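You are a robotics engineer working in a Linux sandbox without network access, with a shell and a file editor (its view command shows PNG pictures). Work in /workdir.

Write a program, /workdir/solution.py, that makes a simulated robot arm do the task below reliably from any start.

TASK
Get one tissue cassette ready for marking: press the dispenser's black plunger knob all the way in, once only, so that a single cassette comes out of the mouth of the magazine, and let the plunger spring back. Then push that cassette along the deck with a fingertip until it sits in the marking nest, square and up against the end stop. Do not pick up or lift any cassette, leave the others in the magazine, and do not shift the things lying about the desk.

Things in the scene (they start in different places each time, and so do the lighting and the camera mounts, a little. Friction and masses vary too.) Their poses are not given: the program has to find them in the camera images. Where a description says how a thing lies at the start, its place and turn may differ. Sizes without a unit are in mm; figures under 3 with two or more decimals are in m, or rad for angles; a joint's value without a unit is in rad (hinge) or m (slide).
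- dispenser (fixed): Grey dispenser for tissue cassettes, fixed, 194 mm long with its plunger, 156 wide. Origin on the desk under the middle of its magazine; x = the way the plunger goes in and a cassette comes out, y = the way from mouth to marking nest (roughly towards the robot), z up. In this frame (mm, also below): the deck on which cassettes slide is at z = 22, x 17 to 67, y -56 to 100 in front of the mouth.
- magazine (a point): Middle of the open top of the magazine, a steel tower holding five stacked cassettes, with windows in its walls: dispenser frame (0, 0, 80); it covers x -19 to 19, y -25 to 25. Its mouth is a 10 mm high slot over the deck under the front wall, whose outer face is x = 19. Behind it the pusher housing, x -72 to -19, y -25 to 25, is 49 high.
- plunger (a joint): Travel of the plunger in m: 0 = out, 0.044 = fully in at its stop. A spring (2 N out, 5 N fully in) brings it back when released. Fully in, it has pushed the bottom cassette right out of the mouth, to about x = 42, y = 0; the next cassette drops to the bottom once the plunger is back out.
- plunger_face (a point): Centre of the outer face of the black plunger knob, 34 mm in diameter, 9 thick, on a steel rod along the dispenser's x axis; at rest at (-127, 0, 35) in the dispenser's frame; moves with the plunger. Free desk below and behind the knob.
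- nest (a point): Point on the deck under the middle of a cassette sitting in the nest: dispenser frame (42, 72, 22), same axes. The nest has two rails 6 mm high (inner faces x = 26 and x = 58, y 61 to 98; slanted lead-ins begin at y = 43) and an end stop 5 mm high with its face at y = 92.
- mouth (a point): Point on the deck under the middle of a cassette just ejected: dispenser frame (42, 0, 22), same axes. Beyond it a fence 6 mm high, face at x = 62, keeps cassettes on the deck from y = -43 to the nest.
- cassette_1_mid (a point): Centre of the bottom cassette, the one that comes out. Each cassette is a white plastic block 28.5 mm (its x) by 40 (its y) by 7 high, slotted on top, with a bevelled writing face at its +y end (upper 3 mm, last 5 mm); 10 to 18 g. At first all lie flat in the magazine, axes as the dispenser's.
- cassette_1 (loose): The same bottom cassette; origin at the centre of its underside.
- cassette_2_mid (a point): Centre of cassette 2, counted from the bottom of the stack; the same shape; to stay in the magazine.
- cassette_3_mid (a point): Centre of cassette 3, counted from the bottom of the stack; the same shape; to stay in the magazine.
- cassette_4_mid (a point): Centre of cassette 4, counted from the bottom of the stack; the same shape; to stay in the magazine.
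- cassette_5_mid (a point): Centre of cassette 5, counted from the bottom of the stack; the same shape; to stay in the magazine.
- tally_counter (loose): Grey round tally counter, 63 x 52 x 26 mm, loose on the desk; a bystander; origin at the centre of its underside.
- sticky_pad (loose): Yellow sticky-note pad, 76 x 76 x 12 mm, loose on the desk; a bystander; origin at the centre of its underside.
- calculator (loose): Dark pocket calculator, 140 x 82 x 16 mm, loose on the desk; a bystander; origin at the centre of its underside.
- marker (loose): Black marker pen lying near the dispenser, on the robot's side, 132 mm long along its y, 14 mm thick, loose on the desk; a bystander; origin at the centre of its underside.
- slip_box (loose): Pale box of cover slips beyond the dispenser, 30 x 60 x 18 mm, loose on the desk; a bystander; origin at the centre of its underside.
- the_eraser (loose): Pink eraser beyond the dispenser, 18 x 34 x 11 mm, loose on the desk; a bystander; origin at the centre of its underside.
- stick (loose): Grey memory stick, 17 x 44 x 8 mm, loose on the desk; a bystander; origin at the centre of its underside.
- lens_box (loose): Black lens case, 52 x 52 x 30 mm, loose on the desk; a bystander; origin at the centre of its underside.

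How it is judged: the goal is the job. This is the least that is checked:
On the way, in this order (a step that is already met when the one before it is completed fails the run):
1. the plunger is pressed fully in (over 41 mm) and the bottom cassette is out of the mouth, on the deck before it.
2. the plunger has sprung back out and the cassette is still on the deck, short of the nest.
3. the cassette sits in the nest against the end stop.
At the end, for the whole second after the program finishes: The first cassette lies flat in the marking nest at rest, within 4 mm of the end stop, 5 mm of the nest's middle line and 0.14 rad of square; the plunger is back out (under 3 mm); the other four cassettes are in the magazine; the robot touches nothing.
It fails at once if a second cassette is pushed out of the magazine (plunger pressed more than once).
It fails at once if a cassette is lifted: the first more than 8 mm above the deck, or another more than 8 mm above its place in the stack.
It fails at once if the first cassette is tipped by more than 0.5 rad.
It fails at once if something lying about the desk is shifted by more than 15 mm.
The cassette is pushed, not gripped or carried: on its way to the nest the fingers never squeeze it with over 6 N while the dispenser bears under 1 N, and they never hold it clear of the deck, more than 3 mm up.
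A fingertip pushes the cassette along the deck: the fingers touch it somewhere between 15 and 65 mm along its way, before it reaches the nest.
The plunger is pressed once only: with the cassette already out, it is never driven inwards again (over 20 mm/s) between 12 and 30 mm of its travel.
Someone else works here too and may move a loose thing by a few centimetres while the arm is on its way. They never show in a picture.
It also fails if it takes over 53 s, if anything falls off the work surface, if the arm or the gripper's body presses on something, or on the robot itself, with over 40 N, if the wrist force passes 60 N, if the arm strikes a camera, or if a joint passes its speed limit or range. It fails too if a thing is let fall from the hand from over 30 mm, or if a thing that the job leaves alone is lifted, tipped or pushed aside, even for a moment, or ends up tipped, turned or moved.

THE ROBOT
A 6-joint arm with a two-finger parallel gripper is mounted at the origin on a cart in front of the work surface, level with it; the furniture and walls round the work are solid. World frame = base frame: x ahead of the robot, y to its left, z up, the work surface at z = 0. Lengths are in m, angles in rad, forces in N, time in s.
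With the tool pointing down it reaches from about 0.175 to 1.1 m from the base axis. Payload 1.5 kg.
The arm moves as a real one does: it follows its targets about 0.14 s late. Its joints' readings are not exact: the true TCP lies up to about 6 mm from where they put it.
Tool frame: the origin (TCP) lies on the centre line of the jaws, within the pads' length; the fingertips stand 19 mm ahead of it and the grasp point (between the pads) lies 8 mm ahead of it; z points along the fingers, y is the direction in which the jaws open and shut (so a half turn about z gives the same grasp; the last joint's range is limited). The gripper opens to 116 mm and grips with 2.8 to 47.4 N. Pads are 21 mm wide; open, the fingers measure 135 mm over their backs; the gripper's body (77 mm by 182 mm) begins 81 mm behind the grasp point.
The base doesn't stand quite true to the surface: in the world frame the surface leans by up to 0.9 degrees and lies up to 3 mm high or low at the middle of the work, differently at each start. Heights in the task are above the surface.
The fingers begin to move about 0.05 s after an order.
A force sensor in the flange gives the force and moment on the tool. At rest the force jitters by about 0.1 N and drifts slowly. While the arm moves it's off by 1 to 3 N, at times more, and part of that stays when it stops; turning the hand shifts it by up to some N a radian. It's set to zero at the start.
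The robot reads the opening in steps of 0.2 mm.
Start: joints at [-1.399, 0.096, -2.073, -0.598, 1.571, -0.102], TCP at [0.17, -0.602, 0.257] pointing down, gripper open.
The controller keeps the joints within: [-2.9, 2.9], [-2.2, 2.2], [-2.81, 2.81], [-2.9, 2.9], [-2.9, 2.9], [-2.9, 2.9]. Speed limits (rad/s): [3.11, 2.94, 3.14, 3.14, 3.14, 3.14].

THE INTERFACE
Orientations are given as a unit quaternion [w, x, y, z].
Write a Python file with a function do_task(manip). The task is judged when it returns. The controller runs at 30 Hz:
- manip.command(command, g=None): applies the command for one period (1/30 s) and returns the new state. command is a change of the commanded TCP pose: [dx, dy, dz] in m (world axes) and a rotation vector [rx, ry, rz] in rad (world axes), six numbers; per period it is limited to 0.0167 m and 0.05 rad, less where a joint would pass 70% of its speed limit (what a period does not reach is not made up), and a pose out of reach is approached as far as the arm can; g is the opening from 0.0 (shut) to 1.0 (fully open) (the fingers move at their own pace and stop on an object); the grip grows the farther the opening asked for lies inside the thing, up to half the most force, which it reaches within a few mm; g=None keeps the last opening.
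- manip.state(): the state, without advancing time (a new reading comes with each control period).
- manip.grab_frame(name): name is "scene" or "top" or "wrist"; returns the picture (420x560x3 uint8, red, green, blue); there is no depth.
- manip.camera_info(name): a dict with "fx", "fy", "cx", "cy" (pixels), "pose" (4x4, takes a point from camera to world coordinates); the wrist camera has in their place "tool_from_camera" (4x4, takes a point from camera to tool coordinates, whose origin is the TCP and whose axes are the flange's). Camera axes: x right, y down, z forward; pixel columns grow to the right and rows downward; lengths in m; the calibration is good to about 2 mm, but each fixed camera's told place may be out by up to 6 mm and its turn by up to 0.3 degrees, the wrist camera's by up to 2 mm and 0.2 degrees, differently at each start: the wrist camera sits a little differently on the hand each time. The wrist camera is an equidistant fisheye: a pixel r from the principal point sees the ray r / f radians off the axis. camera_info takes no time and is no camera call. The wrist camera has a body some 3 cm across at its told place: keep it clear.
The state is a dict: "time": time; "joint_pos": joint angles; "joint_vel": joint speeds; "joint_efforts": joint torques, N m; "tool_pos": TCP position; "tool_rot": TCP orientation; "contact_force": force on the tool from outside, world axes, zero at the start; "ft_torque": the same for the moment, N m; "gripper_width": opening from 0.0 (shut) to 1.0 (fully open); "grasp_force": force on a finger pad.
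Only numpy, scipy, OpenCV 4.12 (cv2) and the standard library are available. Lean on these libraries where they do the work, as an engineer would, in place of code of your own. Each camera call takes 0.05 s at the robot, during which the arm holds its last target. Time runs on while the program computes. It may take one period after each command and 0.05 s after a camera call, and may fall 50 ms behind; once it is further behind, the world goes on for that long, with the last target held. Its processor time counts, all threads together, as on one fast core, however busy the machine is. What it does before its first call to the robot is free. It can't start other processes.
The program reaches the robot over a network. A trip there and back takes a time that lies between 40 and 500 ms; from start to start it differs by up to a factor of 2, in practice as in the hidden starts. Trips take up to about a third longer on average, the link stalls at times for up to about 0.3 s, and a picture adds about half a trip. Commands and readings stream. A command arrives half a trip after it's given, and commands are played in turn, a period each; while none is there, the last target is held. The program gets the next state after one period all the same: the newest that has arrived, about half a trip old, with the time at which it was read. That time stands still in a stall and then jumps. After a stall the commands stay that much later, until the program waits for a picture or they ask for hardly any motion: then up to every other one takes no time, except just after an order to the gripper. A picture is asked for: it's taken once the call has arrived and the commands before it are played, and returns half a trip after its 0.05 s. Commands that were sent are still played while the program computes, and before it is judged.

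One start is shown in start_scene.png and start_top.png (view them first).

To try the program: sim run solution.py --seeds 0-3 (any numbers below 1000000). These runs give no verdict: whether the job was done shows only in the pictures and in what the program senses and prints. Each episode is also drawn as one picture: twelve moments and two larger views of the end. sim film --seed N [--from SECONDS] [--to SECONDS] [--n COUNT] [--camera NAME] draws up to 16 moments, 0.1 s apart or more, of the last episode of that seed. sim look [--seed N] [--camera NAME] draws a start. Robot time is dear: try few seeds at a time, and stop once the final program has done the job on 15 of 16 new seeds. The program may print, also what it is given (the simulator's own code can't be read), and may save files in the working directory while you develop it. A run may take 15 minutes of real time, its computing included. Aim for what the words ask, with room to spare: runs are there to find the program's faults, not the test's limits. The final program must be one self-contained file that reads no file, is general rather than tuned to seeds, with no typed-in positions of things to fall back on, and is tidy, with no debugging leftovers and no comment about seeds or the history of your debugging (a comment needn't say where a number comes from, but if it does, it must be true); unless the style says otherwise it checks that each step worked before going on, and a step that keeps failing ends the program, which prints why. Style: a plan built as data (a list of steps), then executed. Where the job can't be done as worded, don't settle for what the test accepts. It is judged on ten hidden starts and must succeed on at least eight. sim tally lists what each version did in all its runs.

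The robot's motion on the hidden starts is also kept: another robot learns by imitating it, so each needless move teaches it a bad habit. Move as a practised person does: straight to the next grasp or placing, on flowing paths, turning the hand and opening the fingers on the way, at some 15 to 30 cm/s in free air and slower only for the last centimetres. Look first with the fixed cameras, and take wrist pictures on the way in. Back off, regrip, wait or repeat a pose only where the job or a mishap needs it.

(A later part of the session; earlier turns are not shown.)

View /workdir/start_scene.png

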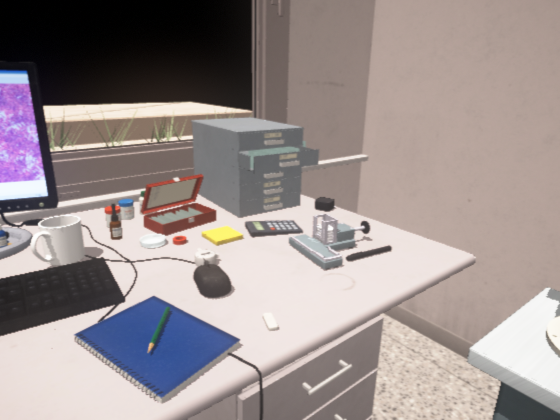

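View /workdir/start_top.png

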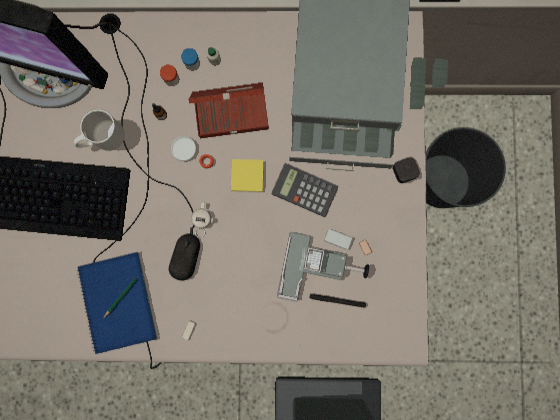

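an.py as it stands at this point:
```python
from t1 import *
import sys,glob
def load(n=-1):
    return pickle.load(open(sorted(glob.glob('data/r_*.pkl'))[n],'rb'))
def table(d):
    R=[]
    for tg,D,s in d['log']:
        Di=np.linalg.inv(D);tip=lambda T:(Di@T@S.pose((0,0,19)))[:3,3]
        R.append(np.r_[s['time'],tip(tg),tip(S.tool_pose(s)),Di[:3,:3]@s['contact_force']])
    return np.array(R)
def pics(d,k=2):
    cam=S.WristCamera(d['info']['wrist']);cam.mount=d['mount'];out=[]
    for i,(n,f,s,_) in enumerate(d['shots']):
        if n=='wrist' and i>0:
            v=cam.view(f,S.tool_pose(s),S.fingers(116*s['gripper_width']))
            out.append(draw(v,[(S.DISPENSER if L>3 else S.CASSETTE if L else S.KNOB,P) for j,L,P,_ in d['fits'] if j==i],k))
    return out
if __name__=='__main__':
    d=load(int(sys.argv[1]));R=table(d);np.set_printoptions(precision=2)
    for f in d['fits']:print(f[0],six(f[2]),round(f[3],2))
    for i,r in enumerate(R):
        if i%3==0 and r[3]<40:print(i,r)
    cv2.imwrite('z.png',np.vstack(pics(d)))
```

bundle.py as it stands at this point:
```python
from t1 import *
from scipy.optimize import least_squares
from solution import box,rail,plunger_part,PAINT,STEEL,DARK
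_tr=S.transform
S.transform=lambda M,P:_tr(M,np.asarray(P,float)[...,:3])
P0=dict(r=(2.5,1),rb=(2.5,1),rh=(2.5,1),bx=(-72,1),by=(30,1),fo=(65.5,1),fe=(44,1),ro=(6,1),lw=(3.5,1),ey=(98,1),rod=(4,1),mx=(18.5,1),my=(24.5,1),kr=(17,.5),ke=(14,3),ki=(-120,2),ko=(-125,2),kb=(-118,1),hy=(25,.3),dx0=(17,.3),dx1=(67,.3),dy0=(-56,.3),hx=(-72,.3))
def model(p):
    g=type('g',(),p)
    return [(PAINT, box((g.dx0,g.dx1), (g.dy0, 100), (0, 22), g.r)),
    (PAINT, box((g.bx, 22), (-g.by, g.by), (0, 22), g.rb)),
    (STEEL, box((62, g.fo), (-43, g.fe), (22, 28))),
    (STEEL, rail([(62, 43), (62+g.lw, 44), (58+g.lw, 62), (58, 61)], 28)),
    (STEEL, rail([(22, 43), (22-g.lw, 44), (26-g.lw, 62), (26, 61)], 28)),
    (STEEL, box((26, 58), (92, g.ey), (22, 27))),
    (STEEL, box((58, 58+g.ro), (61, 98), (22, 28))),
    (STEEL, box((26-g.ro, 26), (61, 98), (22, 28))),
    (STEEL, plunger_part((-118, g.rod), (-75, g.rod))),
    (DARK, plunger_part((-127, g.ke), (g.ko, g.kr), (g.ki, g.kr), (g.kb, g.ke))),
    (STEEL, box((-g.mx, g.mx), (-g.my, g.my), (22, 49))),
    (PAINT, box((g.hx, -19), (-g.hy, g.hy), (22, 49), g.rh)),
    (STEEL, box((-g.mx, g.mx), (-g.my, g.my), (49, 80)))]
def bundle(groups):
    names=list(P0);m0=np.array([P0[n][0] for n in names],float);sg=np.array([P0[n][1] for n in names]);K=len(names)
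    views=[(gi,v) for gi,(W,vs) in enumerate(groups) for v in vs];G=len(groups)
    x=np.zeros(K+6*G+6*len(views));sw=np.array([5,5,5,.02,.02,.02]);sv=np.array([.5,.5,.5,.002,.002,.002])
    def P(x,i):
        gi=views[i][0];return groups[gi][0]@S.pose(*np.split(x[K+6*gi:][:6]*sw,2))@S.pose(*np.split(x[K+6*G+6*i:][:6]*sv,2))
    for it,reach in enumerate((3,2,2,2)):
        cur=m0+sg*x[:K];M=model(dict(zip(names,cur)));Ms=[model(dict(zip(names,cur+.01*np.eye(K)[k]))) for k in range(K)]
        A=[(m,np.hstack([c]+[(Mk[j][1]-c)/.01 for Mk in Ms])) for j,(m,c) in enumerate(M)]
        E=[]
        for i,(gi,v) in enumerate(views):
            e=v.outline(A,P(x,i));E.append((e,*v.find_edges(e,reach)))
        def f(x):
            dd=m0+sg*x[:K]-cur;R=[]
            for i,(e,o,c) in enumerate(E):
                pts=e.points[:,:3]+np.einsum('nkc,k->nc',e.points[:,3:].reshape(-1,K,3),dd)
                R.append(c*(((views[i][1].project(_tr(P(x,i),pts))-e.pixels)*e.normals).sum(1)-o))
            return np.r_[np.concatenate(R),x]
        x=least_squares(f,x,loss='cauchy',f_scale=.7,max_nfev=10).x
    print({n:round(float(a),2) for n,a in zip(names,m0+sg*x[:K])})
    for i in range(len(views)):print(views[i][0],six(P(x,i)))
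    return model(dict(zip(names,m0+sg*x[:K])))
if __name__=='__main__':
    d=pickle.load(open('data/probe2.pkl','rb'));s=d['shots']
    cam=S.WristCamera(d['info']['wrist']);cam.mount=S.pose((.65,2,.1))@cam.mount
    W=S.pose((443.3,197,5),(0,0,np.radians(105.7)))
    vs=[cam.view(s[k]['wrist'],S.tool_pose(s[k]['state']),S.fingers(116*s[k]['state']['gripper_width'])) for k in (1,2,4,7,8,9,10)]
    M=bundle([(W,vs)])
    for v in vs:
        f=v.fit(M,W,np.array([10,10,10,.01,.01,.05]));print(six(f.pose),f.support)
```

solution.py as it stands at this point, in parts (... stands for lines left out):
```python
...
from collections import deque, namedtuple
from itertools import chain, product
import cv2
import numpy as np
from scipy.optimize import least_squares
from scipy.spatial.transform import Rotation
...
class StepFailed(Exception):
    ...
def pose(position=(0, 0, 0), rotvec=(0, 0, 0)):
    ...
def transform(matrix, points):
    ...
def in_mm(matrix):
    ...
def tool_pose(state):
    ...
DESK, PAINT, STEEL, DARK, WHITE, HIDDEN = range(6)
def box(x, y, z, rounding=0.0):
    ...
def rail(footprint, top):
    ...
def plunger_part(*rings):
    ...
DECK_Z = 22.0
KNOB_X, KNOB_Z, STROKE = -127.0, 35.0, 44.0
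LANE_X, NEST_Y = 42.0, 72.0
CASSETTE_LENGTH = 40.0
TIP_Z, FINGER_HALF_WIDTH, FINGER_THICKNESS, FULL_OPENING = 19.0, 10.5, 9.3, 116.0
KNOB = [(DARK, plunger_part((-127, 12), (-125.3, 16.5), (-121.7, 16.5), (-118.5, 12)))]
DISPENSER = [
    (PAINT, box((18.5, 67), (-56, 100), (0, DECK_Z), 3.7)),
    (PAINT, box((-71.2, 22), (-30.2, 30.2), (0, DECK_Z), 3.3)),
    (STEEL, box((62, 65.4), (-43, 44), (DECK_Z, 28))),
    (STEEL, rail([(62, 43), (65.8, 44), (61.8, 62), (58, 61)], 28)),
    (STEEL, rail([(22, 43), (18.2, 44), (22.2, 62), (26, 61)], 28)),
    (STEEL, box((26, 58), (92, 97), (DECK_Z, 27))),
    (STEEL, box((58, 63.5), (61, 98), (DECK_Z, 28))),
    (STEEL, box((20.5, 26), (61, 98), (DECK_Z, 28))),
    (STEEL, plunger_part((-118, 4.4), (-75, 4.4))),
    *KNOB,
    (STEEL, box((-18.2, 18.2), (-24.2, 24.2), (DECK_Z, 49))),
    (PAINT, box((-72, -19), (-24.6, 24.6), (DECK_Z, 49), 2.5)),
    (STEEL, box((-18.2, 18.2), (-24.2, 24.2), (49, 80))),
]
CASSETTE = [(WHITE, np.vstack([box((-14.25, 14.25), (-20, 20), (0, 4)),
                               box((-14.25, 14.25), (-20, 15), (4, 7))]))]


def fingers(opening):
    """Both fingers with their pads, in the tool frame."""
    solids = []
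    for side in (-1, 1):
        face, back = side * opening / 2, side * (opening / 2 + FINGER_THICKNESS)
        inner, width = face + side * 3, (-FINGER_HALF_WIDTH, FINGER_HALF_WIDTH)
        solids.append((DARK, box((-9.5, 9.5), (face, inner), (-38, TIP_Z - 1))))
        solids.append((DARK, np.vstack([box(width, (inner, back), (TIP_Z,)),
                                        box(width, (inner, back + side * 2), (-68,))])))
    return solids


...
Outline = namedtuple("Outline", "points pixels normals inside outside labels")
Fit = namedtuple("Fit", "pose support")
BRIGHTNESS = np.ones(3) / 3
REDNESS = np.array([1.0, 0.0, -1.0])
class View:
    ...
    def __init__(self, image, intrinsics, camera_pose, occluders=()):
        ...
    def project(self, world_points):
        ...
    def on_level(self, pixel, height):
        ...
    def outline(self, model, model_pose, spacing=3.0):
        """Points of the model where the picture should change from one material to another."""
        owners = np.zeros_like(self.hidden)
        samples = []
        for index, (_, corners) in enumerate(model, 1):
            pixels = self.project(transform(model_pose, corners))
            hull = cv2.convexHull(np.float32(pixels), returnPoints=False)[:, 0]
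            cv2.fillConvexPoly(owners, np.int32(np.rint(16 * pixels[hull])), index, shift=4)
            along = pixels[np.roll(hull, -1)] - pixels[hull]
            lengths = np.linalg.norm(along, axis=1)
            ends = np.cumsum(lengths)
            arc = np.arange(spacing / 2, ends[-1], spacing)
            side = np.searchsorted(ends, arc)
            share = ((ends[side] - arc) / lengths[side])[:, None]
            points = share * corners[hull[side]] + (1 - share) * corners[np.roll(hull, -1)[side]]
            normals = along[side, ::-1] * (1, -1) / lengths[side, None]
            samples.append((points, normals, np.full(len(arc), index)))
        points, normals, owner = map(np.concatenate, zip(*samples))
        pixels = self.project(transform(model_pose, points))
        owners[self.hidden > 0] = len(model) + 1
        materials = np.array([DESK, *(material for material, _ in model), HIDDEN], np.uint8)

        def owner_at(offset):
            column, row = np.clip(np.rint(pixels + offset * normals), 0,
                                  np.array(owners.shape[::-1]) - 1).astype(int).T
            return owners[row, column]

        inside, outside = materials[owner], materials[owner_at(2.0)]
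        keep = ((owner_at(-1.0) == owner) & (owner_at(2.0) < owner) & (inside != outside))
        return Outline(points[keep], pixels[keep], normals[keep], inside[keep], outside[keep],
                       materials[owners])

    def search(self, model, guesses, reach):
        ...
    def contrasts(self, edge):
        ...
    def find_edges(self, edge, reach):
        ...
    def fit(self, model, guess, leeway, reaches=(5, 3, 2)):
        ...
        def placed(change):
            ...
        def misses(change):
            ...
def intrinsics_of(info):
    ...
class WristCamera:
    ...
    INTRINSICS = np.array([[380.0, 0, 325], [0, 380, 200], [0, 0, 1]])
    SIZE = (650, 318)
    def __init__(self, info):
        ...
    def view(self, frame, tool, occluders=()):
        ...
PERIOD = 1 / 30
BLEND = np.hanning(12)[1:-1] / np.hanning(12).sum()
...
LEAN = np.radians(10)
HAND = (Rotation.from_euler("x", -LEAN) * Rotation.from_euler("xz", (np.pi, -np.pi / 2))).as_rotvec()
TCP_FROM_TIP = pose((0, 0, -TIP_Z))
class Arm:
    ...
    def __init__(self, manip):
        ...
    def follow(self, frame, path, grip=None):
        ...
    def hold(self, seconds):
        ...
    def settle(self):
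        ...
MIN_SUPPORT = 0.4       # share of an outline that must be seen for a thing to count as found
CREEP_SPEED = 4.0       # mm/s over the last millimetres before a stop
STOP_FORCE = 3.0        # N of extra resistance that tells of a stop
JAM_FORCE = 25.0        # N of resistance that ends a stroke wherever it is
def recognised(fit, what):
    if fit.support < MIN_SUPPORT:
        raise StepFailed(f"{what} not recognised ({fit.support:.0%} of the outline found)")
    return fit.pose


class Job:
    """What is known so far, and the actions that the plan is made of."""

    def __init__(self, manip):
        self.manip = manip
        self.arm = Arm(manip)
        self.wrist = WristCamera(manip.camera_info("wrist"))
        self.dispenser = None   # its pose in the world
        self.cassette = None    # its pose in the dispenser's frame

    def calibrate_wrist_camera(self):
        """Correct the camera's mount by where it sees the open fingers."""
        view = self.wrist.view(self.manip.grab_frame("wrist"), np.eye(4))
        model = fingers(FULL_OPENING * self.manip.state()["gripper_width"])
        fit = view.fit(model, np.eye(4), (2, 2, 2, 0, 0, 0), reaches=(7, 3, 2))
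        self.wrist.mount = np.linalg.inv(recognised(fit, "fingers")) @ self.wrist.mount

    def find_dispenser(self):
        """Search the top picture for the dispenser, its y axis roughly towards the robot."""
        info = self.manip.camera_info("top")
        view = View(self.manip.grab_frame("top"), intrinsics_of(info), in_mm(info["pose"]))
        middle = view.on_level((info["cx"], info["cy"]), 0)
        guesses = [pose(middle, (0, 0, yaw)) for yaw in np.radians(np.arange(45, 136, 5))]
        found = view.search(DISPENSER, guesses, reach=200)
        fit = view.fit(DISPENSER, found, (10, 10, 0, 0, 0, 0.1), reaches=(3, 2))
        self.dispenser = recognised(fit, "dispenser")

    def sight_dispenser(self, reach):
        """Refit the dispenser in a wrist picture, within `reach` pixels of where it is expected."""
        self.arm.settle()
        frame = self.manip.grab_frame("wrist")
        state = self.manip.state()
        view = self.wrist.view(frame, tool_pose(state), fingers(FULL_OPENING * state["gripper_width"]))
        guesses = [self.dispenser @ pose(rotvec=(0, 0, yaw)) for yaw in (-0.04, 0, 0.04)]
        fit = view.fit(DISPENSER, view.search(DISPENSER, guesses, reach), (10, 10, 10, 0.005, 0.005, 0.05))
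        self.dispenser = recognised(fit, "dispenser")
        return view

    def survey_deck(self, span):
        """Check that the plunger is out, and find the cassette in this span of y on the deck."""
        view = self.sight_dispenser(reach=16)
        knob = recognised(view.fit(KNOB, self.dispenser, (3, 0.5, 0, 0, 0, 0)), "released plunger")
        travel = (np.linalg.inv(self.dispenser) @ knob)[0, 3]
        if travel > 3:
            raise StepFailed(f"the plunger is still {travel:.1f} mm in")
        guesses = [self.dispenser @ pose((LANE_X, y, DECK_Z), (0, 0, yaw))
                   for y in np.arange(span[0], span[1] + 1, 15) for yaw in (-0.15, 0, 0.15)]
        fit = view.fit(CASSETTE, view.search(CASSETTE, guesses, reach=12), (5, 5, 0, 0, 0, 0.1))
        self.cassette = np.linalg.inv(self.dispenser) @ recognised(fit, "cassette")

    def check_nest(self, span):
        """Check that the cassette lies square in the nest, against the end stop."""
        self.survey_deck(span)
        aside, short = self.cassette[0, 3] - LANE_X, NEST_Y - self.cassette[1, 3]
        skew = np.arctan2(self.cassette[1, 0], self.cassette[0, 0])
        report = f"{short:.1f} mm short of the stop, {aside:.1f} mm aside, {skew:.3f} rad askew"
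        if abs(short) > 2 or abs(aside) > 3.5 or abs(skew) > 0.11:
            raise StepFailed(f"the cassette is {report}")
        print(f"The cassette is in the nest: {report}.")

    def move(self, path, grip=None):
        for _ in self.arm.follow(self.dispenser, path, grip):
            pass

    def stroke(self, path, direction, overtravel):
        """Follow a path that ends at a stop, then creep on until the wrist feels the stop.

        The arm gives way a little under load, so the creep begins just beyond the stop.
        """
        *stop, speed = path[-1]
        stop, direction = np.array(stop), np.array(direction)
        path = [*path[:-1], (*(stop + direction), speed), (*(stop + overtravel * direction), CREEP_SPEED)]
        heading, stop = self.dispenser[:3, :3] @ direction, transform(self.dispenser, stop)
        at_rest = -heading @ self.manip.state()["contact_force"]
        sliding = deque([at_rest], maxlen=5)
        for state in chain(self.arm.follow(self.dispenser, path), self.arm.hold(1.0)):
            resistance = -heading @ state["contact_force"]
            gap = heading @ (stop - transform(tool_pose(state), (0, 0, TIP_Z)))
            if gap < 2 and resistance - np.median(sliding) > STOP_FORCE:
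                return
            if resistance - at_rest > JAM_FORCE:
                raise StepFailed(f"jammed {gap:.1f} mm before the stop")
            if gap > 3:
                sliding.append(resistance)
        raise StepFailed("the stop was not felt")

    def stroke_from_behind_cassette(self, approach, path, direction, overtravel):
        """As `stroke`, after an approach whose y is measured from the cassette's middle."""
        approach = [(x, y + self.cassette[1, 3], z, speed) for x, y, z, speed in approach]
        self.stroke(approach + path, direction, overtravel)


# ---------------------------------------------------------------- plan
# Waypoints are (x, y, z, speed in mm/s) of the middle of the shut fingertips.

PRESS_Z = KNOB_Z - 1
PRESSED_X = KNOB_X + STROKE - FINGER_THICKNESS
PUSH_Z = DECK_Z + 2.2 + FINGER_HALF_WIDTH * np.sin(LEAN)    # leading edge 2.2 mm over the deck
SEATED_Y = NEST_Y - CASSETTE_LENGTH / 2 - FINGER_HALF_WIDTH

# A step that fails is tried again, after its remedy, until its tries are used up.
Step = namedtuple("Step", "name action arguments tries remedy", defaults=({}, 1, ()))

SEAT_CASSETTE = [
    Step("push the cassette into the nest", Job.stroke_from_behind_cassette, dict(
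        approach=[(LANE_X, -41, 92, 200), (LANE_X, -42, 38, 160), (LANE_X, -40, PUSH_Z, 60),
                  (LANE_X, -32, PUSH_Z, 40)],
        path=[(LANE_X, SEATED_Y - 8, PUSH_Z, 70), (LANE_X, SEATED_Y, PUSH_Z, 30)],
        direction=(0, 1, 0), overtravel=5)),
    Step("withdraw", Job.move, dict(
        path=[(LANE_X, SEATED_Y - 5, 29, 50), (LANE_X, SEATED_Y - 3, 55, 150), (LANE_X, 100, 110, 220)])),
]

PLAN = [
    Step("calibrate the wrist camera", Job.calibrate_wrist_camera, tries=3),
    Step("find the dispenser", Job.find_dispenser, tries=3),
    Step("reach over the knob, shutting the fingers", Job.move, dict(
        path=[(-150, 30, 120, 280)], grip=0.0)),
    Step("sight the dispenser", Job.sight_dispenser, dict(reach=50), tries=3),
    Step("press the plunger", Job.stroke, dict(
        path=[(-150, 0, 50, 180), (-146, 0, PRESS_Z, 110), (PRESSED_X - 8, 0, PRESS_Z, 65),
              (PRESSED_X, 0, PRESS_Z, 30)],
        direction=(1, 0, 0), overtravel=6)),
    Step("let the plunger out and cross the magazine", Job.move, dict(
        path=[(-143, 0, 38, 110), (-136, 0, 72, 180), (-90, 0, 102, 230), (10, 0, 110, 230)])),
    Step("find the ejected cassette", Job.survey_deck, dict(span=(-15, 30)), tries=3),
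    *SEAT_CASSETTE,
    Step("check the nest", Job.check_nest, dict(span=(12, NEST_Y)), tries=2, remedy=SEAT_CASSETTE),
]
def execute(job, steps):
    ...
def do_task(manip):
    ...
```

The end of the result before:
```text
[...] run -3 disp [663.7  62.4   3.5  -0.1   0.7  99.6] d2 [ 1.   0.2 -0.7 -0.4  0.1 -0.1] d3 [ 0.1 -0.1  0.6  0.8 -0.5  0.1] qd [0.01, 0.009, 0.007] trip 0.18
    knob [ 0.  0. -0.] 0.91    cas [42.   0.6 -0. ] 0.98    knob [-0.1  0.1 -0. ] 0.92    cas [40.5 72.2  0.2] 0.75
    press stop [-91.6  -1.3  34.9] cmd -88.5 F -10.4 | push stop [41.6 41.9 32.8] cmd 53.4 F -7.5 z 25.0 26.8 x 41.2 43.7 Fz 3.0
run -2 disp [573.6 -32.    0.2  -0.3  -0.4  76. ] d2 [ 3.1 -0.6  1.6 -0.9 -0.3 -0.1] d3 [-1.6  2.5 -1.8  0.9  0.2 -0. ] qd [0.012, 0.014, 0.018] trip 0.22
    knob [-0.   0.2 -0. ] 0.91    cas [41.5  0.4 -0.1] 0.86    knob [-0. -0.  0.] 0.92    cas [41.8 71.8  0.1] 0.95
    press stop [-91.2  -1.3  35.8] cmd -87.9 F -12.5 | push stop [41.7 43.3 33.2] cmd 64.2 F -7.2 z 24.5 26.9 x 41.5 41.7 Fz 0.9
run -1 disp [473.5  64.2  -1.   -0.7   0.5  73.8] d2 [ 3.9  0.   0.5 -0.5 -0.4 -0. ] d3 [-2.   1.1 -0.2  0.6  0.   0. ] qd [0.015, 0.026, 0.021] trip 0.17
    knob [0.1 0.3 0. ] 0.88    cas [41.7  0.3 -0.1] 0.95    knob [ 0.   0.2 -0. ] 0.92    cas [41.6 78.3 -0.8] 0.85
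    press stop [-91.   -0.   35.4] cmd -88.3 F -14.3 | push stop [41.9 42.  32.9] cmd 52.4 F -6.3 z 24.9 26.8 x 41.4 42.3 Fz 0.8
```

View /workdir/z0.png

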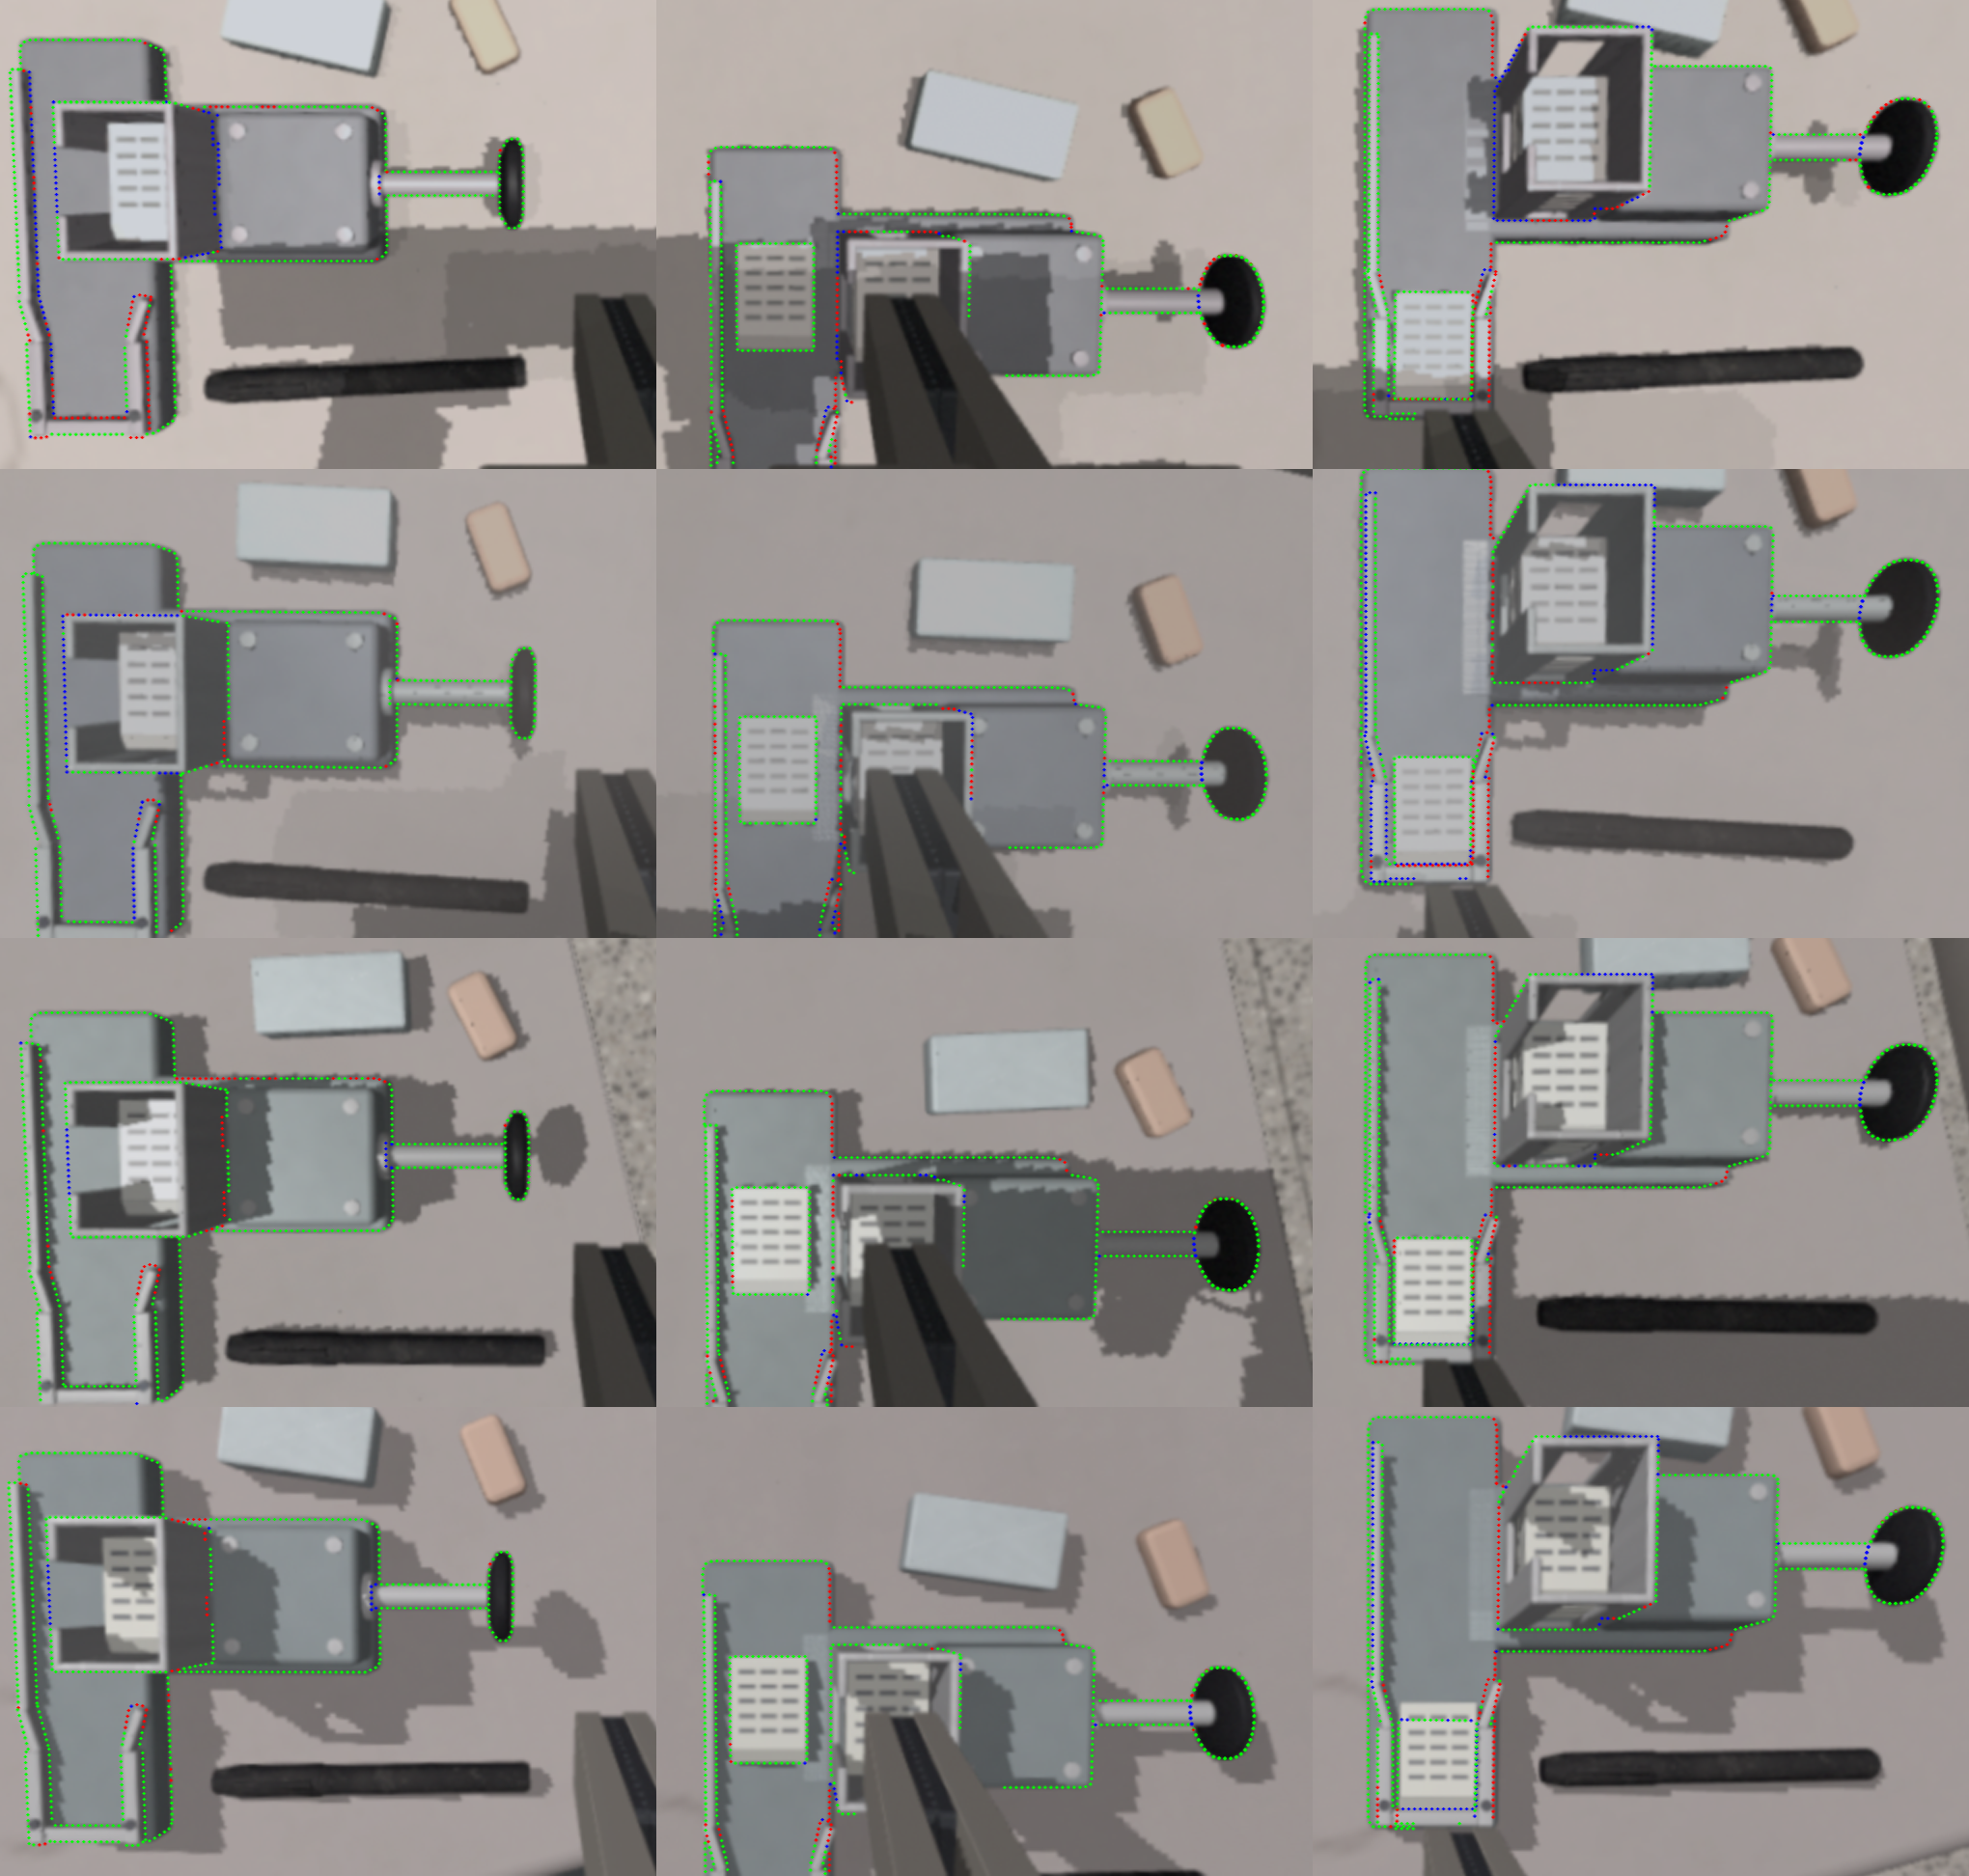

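```bash
cd /workdir; python3 - <<'E'
s=open('bundle.py').read()
a=s.index('P0=');b=s.index('def bundle')
s=s[:a]+'''P0=dict(r=(3,1),rb=(3,1),rh=(2.5,1),z0=(0,2),bx=(-72,1),by=(30,1),fo=(65.5,1),fi=(62,.5),ro=(5.5,1),lw=(3.8,1),li=(21.5,1),lo=(62.5,1),ey=(97,1),ry=(98,1),rod=(4.4,1),mx=(18.3,1),my=(24.3,1),kr=(16.5,.5),ke=(12,3),ki=(-121.7,2),ko=(-125.3,2),kb=(-118.5,1),hy=(25,.5),dx0=(17,1),dx1=(67,.5),dy0=(-56,.5),dy1=(100,.5),hx=(-72,.5))
def model(p):
    g=type('g',(),p)
    return [(PAINT, box((g.dx0,g.dx1), (g.dy0, g.dy1), (g.z0, 22), g.r)),
    (PAINT, box((g.bx, 22), (-g.by, g.by), (g.z0, 22), g.rb)),
    (STEEL, box((g.fi, g.fo), (-43, 44), (22, 28))),
    (STEEL, rail([(g.lo, 43), (g.lo+g.lw, 44), (58+g.lw, 62), (58, 61)], 28)),
    (STEEL, rail([(g.li, 43), (g.li-g.lw, 44), (26-g.lw, 62), (26, 61)], 28)),
    (STEEL, box((26, 58), (92, g.ey), (22, 27))),
    (STEEL, box((58, 58+g.ro), (61, g.ry), (22, 28))),
    (STEEL, box((26-g.ro, 26), (61, g.ry), (22, 28))),
    (STEEL, plunger_part((-118, g.rod), (-75, g.rod))),
    (DARK, plunger_part((-127, g.ke), (g.ko, g.kr), (g.ki, g.kr), (g.kb, g.ke))),
    (STEEL, box((-g.mx, g.mx), (-g.my, g.my), (22, 49))),
    (PAINT, box((g.hx, -19), (-g.hy, g.hy), (22, 49), g.rh)),
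    (STEEL, box((-g.mx, g.mx), (-g.my, g.my), (49, 80)))]
'''+s[b:s.index("if __name__")]+'''if __name__=='__main__':
    from an import load
    G=[]
    for n in range(5):
        d=load(n);cam=S.WristCamera(d['info']['wrist']);cam.mount=d['mount']
        vs=[cam.view(f,S.tool_pose(s),S.fingers(116*s['gripper_width'])) for _,f,s,_ in d['shots'][2:5]]
        G.append(([f for f in d['fits'] if f[0]==3][0][2],vs))
    M=bundle(G)
'''
s=s.replace("sv=np.array([.5,.5,.5,.002,.002,.002])","sv=np.array([1,1,.3,.0005,.0005,.001])").replace("enumerate((3,2,2,2))","enumerate((6,4,3,2,2))")
open('bundle.py','w').write(s)
E
OMP_NUM_THREADS=2 python3 bundle.py; python3 -c "
from an import *
np.set_printoptions(precision=1)
d=load(4);R=table(d);print(R[d['shots'][4][3]::4])"
```

View /workdir/pics/film_7_9.png

```text
{'r': 3.1, 'rb': 2.77, 'rh': 2.11, 'z0': 4.76, 'bx': -71.55, 'by': 30.69, 'fo': 65.72, 'fi': 62.07, 'ro': 5.66, 'lw': 3.36, 'li': 19.9, 'lo': 63.16, 'ey': 97.64, 'ry': 98.05, 'rod': 4.37, 'mx': 18.26, 'my': 24.28, 'kr': 16.26, 'ke': 11.33, 'ki': -121.44, 'ko': -124.86, 'kb': -118.27, 'hy': 24.44, 'dx0': 17.15, 'dx1': 66.79, 'dy0': -55.77, 'dy1': 99.71, 'hx': -71.41}
0 [444.7  197.07   5.04   0.33   0.02 105.61]
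0 [443.93 198.28   5.65   0.33   0.01 105.52]
0 [442.43 197.72   7.05   0.33   0.01 105.53]
1 [516.27  33.81   0.45  -0.59  -0.54  82.75]
1 [514.82  35.22   1.94  -0.59  -0.55  82.59]
1 [512.24  34.93   0.7   -0.6   -0.55  82.72]
2 [663.69  62.3    3.13   0.06   0.48  99.57]
2 [663.04  63.4    3.88   0.07   0.48  99.48]
2 [663.18  63.66   4.09   0.06   0.48  99.56]
3 [573.75 -32.22   0.08  -0.44  -0.41  75.89]
3 [574.54 -29.41   1.99  -0.44  -0.42  75.86]
3 [572.11 -30.16   0.27  -0.44  -0.41  75.88]
4 [473.64  64.12  -1.36  -0.76   0.43  73.74]
4 [474.34  67.76  -0.42  -0.75   0.42  73.72]
4 [472.97  66.3   -0.4   -0.75   0.42  73.74]
[[ 12.5  43.9  99.9 109.2  43.7  98.9 110.8   0.7  -1.2   0.3]
 [ 12.6  43.7  93.1 107.3  43.5  99.3 110.4   0.5  -0.7   0.4]
 [ 12.8  43.   71.1 101.3  43.4  99.7 109.5   0.9  -0.9   0.9]
 [ 12.9  42.3  47.5  93.1  41.7  96.8 103.8   1.1   0.6   0.6]
 [ 13.   42.   37.3  77.3  41.8  76.2  98.4   0.5  -0.3   1.2]
 [ 13.1  42.   36.5  56.3  41.7  60.8  93.5   0.2  -0.2   1.5]
 [ 13.3  42.   36.6  38.7  41.5  43.   76.    0.7  -0.8   0.9]
 [ 13.4  42.   38.   29.5  40.8  42.3  64.    0.4  -0.8   0.2]
 [ 13.6  42.   41.6  26.2  40.9  42.   43.5   0.3  -0.4   0.8]
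 [ 13.7  42.   42.9  26.   40.4  43.1  31.   -0.7   1.9  22.5]
 [ 13.8  42.   37.1  26.   40.9  42.5  26.4   0.8   0.3  -0.3]
 [ 13.9  42.   36.6  26.   41.5  41.5  26.7   1.2  -0.7   0.4]
 [ 14.1  42.   40.3  26.   41.7  41.5  26.7   0.8  -0.3   0.4]
 [ 14.2  42.   42.6  26.   41.9  38.4  27.3   0.8  -0.4   0.4]
 [ 14.3  42.   43.2  26.   42.1  37.9  27.5   1.3  -0.3   0.4]
 [ 14.4  42.   43.8  26.   42.1  37.9  27.5   1.   -0.4   0.6]
 [ 14.6  42.   44.3  26.   41.1  39.9  26.6   1.1  -0.7   0.3]
 [ 14.8  42.   44.9  26.   40.3  42.3  25.7   1.4  -0.6   0.3]
 [ 14.9  42.   45.4  26.   40.8  43.4  26.1   1.5  -0.6   0.8]
 [ 15.   42.   46.   26.   41.3  44.2  26.6   0.8  -0.9   0.6]
 [ 15.1  42.   46.4  26.   41.5  44.6  26.8   0.9  -0.9   0.6]
 [ 15.3  42.   46.5  26.   41.6  45.6  26.8   0.9  -0.8   0.5]
 [ 15.4  42.   46.5  26.   41.6  46.   26.8   1.   -0.9   0.5]
 [ 15.6  42.   46.5  26.   41.6  46.2  26.8   1.   -0.8   0.6]
 [ 15.7  42.   46.5  26.   41.6  46.3  26.8   0.9  -1.    0.6]
 [ 15.8  42.   46.5  26.   41.6  46.3  26.8   1.2  -0.9   0.6]
 [ 15.9  42.   46.5  26.   41.6  46.3  26.8   0.8  -0.9   0.4]
 [ 16.1  42.   46.5  26.   41.6  46.3  26.8   1.   -0.8   0.5]
 [ 16.2  42.   46.5  26.   41.6  46.3  26.8   1.   -1.    0.6]
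 [ 16.4  42.   46.5  26.   41.6  46.3  26.8   1.1  -0.9   0.6]]
```

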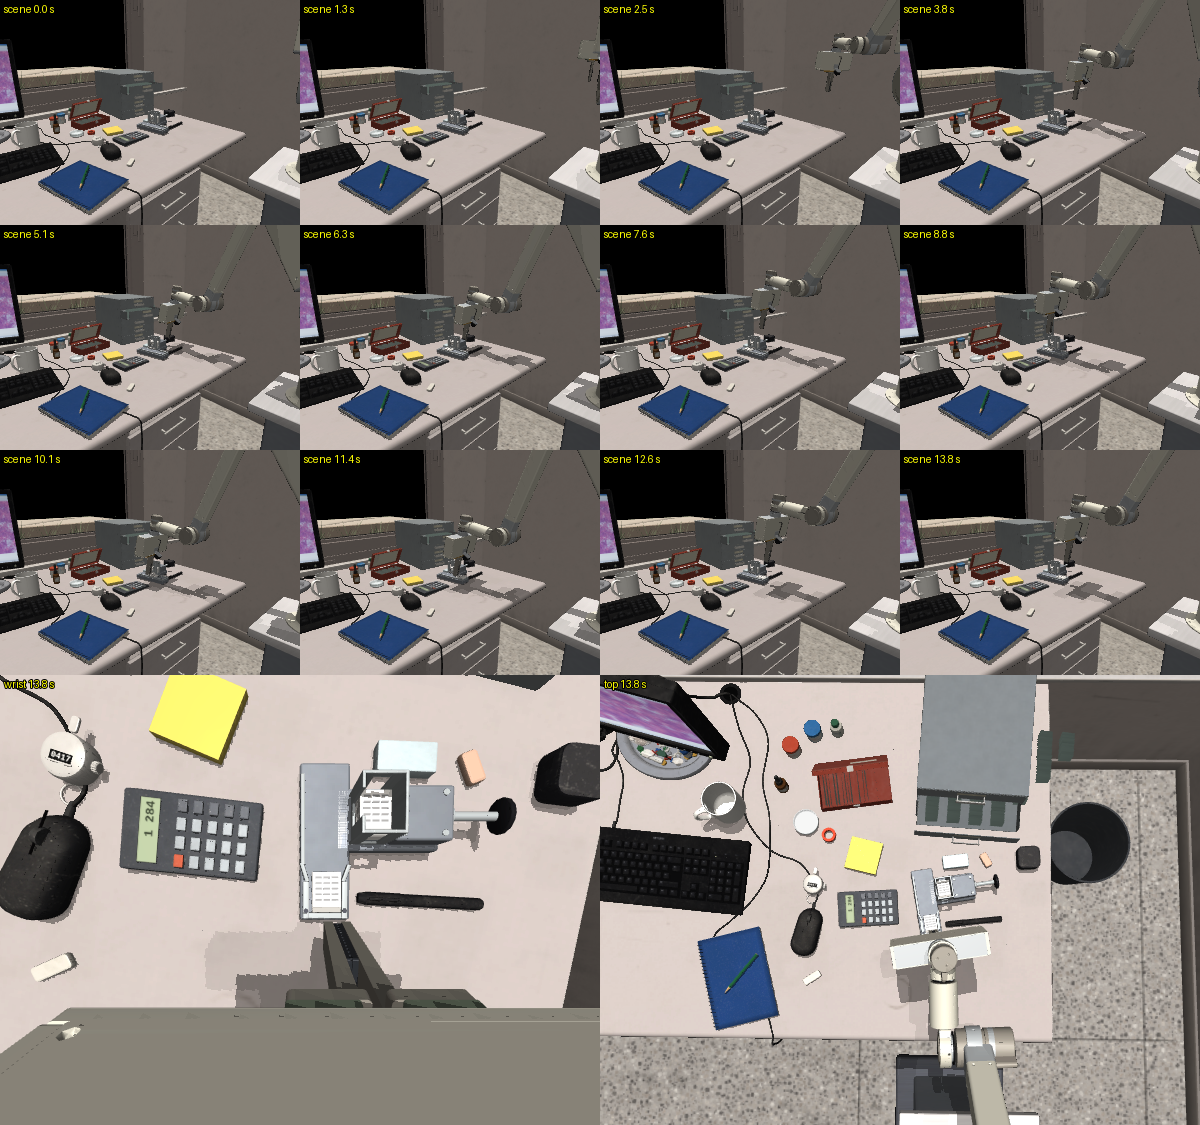

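```bash
cd /workdir; python3 - <<'E'
s=open('solution.py').read()
a=s.index('KNOB = [');b=s.index('def fingers')
s=s[:a]+'''KNOB = [(DARK, plunger_part((KNOB_X, 11.3), (-124.9, 16.3), (-121.4, 16.3), (-118.3, 11.3)))]
DISPENSER = [
    (PAINT, box((17.1, 66.8), (-55.8, 99.8), (4.8, DECK_Z), 3.0)),
    (PAINT, box((-71.6, 22), (-30.7, 30.7), (4.8, DECK_Z), 3.0)),
    (STEEL, box((62, 65.7), (-43, 44), (DECK_Z, 28))),
    (STEEL, rail([(63.2, 43), (66.5, 44), (61.4, 62), (58, 61)], 28)),
    (STEEL, rail([(20, 43), (16.6, 44), (22.6, 62), (26, 61)], 28)),
    (STEEL, box((26, 58), (92, 97.7), (DECK_Z, 27))),
    (STEEL, box((58, 63.7), (61, 98), (DECK_Z, 28))),
    (STEEL, box((20.3, 26), (61, 98), (DECK_Z, 28))),
    (STEEL, plunger_part((-118, 4.4), (-75, 4.4))),
    *KNOB,
    (STEEL, box((-18.3, 18.3), (-24.3, 24.3), (DECK_Z, 49))),
    (PAINT, box((-71.5, -19), (-24.5, 24.5), (DECK_Z, 49), 2.1)),
    (STEEL, box((-18.3, 18.3), (-24.3, 24.3), (49, 80))),
]
# The bevelled end is masked: in the nest it is easily confused with the bright end stop.
CASSETTE = [(WHITE, box((-14.25, 14.25), (-20, 20), (0, 7))),
            (HIDDEN, box((-20, 20), (14, 26), (0, 7)))]


'''+s[b:]
s=s.replace("""        keep = ((owner_at(-1.0) == owner) & (owner_at(2.0) < owner) & (inside != outside))
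""","""        visible = (owner_at(-1.0) == owner) & (owner_at(2.0) < owner) & (inside != HIDDEN)
        keep = visible & (inside != outside)
""")
a=s.index('        self.cassette = np.linalg.inv(self.dispenser) @ rec');b=s.index("        aside, short")
s=s[:a]+'''        cassette = np.linalg.inv(self.dispenser) @ recognised(fit, "cassette")
        if abs(cassette[0, 3] - LANE_X) > 9 or cassette[1, 3] > NEST_Y + 2:
            raise StepFailed("no cassette seen between the mouth and the end stop")
        self.cassette = cassette

    def check_nest(self):
        """Check that the cassette was seen square in the nest, against the end stop."""
'''+s[b:]
s=s.replace("abs(short) > 2 or","short > 2 or")
s=s.replace("""(LANE_X, 100, 110, 220)])),
]""","""(LANE_X, 100, 110, 220)])),
    Step("look at the nest", Job.survey_deck, dict(span=(-3, NEST_Y)), tries=3),
]""").replace("Job.check_nest, dict(span=(12, NEST_Y)), tries=2","Job.check_nest, tries=2")
s=s.replace("DECK_Z + 2.2 +","DECK_Z + 2.7 +").replace("edge 2.2 mm","edge 2.7 mm")
open('solution.py','w').write(s)
E
cat > replay.py <<'E'
from an import *
import sys
f0=S.View.fit;sup=[]
def fit(v,*a,**k):
    f=f0(v,*a,**k);sup.append(round(float(f.support),2));return f
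S.View.fit=fit
class M:
    def __init__(s,d):s.d=d;s.i=0
    def state(s):return s.d['shots'][s.i][2]
    def camera_info(s,n):return s.d['info'][n]
    def grab_frame(s,n):return s.d['shots'][s.i][1]
    def command(s,*a):return s.state()
for n in range(int(sys.argv[1]),len(glob.glob('data/r_*'))):
    d=load(n);m=M(d);j=S.Job(m);sup.clear()
    j.calibrate_wrist_camera();m.i=1;j.find_dispenser();D0=j.dispenser;m.i=2;j.sight_dispenser(50);D1=j.dispenser
    m.i=3;j.survey_deck((-15,30));D2=j.dispenser;c=j.cassette;m.i=4;j.survey_deck((-3,72))
    old=[f for f in d['fits'] if f[0]==3][0][2]
    print(n,'top',six(np.linalg.inv(D0)@D1)[[0,1,2,5]],six(np.linalg.inv(D1)@D2),'vs run',six(np.linalg.inv(old)@D2@S.pose((42,0,22)))[:3],six(c)[[0,1,5]],six(j.cassette)[[0,1,5]],sup)
    for i,span in((3,(57,72)),(4,(-15,15))):
        m.i=i
        try:j.survey_deck(span);print('   FALSE cassette',i,six(j.cassette),sup[-1])
        except S.StepFailed as e:pass
E
OMP_NUM_THREADS=1 python3 replay.py 1; python3 -c "
from an import *
np.set_printoptions(precision=1)
for n in (1,2,3,4):
  d=load(n);R=table(d);A=R[d['shots'][3][3]:d['shots'][4][3]];print(n);print(A[12:54:4,:7]);print(A[-62:-22:4])"
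```

```text
1 top [-2.17 -8.57  0.32 -0.12] [ 1.21  1.56  1.43 -0.03 -0.14 -0.19] vs run [41.82 -0.08 21.74] [41.64  0.71  0.02] [49.31 71.48 -0.3 ] [0.96, 0.74, 0.72, 0.87, 0.93, 1.0, 0.8, 0.91, 0.52]
   FALSE cassette 3 [42.17 64.58 21.92  0.    0.   -9.4 ] 0.47
2 top [-5.95  2.76  2.5  -0.5 ] [ 0.44  0.52 -0.5   0.47  2.49 -0.08] vs run [42.38  0.01 19.93] [41.55  0.97  0.03] [41.13 72.04 -0.91] [0.94, 0.79, 0.83, 0.83, 0.93, 1.0, 0.68, 0.92, 0.8]
3 top [-5.09 -1.15  0.02 -0.04] [ 2.95 -0.13  1.93 -0.03 -0.09 -0.05] vs run [41.86  0.   22.06] [41.62  0.68  0.07] [41.69 71.97  0.11] [0.87, 0.92, 0.9, 0.95, 0.91, 0.81, 0.85, 0.91, 0.95]
4 top [  0.5  -12.06  -1.34  -0.22] [ 3.75  0.48  0.93  0.21 -0.11 -0.  ] vs run [41.92  0.04 21.94] [41.72  0.39  0.16] [49.41 71.94 -0.01] [0.93, 0.96, 0.92, 0.93, 0.9, 1.0, 0.79, 0.91, 0.64]
1
[[  8.1  39.7 -38.   87.   12.3  -6.9 108.4]
 [  8.3  41.9 -40.9  67.4  29.4 -26.5  97.8]
 [  8.4  41.9 -41.2  46.9  35.6 -33.6  92.8]
 [  8.6  41.9 -40.6  33.4  40.8 -40.5  79.6]
 [  8.7  41.9 -38.3  27.2  41.9 -41.4  57.2]
 [  8.8  41.9 -33.4  26.   41.6 -40.2  39.1]
 [  9.   41.9 -25.8  26.   41.6 -39.6  30.4]
 [  9.1  41.9 -16.6  26.   42.3 -40.7  29.8]
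 [  9.2  41.9  -7.2  26.   42.  -32.4  27.3]
 [  9.3  41.9   2.1  26.   41.8 -29.3  26.2]
 [  9.5  41.9  11.4  26.   41.5 -11.2  25.9]]
[[ 9.9 42.  37.1 26.  41.5 18.7 26.8 -2.4  1.8 -0.5]
 [10.1 42.  40.9 26.  41.5 27.8 26.8 -2.8  1.8 -0.2]
 [10.2 42.  42.8 26.  41.5 34.8 26.7 -2.4  1.5 -0.2]
 [10.3 42.  43.4 26.  41.5 39.  26.8 -2.1  1.9 -0.3]
 [10.5 42.  44.  26.  41.5 41.8 26.8 -2.2  1.8 -0.5]
 [10.6 42.  44.5 26.  41.6 42.5 27.1 -2.4  0.6 -0.8]
 [10.7 42.  45.  26.  41.6 42.6 27.3 -2.7 -0.9 -0.2]
 [10.9 42.  44.7 26.2 41.6 42.7 27.7 -3.1 -2.7  0.1]
 [11.  42.  41.2 27.7 41.6 42.8 28.1 -3.  -4.4 -0.2]
 [11.2 42.  37.7 36.  41.6 42.8 28.2 -3.  -4.5 -0.3]]
2
[[  8.7  39.3 -37.1  88.4  16.2  -5.1 106.6]
 [  8.9  42.  -40.7  69.1  29.4 -22.5  97.8]
 [  9.   42.  -41.1  48.5  40.3 -36.9  83.7]
 [  9.1  42.  -40.5  34.2  43.1 -39.4  63.7]
 [  9.3  42.  -38.4  27.5  43.3 -39.4  46.8]
 [  9.4  42.  -33.7  26.   43.5 -39.2  34.6]
 [  9.5  42.  -26.3  26.   43.5 -40.1  29.9]
 [  9.7  42.  -17.1  26.   43.8 -37.   28.6]
 [  9.8  42.   -7.8  26.   43.5 -27.3  25. ]
 [  9.9  42.    1.5  26.   42.3 -15.8  25.4]
 [ 10.1  42.   10.8  26.   41.7  -7.   26.2]]
[[10.1 42.  15.5 26.  41.5 -2.5 26.5  3.   1.1  0.2]
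 [10.3 42.  24.8 26.  41.3  7.3 26.8  2.9  0.6 -0.2]
 [10.4 42.  32.9 26.  41.2 16.6 26.8  2.9  0.3 -0.2]
 [10.5 42.  37.8 26.  41.4 25.8 26.8  2.9  1.   0.3]
 [10.7 42.  41.4 26.  41.5 33.4 26.7  2.7  0.9 -0.4]
 [10.8 42.  42.9 26.  41.5 37.9 26.8  2.8  1.2  0.2]
 [10.9 42.  43.5 26.  41.7 41.1 26.8  3.7 -1.4 -0.1]
 [11.1 42.  43.2 26.2 41.7 41.3 27.9  4.2 -3.8 -0. ]
 [11.2 42.  39.9 28.3 41.6 41.3 28.3  4.  -5.1  0.4]
 [11.3 42.  37.7 39.2 41.6 41.3 28.4  4.  -4.2  0.3]]
3
[[  8.6  39.1 -37.2  88.1  12.5  -7.2 106.7]
 [  8.7  41.9 -40.8  69.   25.6 -22.2  99.5]
 [  8.9  41.9 -41.1  48.3  37.8 -36.2  87.7]
 [  9.   41.9 -40.6  34.1  42.  -41.   69.3]
 [  9.1  41.9 -38.5  27.5  42.2 -40.5  48.4]
 [  9.3  41.9 -33.7  26.   42.  -39.7  33.8]
 [  9.4  41.9 -26.4  26.   42.1 -40.6  29.5]
 [  9.5  41.9 -17.2  26.   42.3 -38.5  29.1]
 [  9.6  41.9  -7.9  26.   41.9 -31.5  26.2]
 [  9.8  41.9   1.5  26.   41.5 -17.1  25. ]
 [  9.9  41.9  10.8  26.   41.6 -13.   26.4]]
[[10.5 42.  39.7 26.  41.6 23.9 26.8  1.   0.4 -0.2]
 [10.6 42.  42.4 26.  41.5 32.  26.7  1.   0.1 -0. ]
 [10.7 42.  43.3 26.  41.6 37.  26.7  1.5  0.3  0.1]
 [10.9 42.  43.8 26.  41.6 40.7 26.8  0.9  0.5  0.3]
 [11.  42.  44.3 26.  41.6 42.3 26.8  1.  -0.4  0.2]
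 [11.1 42.  44.8 26.  41.6 42.6 27.2  0.9 -1.9 -0. ]
 [11.3 42.  45.4 26.  41.6 42.7 27.4  0.9 -3.5  0.3]
 [11.4 42.  44.4 26.3 41.6 42.8 27.8  0.9 -5.7  0.6]
 [11.5 42.  40.1 28.6 41.6 42.9 28.1  0.7 -6.6  0.5]
 [11.7 42.  37.7 39.3 41.6 42.8 28.3  0.6 -5.7  0.6]]
4
[[  8.6  38.7 -37.1  88.8  10.8  -5.6 107.1]
 [  8.7  41.9 -41.   69.9  23.5 -19.9 100.2]
 [  8.8  41.9 -41.3  49.2  35.3 -33.8  91.2]
 [  9.   41.9 -40.9  34.6  41.6 -41.1  69.2]
 [  9.1  41.9 -38.8  27.7  41.6 -40.5  49.6]
 [  9.3  41.9 -34.2  26.   41.4 -39.6  35.3]
 [  9.4  41.9 -26.9  26.   41.7 -39.6  28.7]
 [  9.5  41.9 -17.8  26.   43.4 -39.   29.2]
 [  9.7  41.9  -8.5  26.   42.3 -29.4  26.3]
 [  9.8  41.9   0.9  26.   41.4 -18.1  25. ]
 [  9.9  41.9  10.2  26.   41.5  -8.5  26.1]]
[[10.1 41.9 21.9 26.  41.6  2.9 26.7  1.3 -1.3  0.5]
 [10.2 41.9 30.6 26.  41.6 12.3 26.8  1.1 -1.4  0.5]
 [10.4 42.  36.5 26.  41.6 21.  26.8  0.9 -0.8 -0.5]
 [10.5 42.  40.4 26.  41.5 29.2 26.8  1.3 -0.9  0.3]
 [10.6 42.  42.7 26.  41.5 36.2 26.7  0.7 -0.7  0.6]
 [10.8 42.  43.3 26.  41.6 39.9 26.8  0.6 -0.6  0. ]
 [10.9 42.  43.9 26.  41.6 41.5 27.2  0.8 -3.3  0.2]
 [11.  42.  43.6 26.2 41.7 41.6 27.6 -0.1 -5.7  1.1]
 [11.2 42.  40.2 28.1 41.7 41.7 27.8 -0.2 -7.2  0.7]
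 [11.3 42.  37.7 38.3 41.8 41.6 28.2 -0.1 -4.2  0.3]]
```

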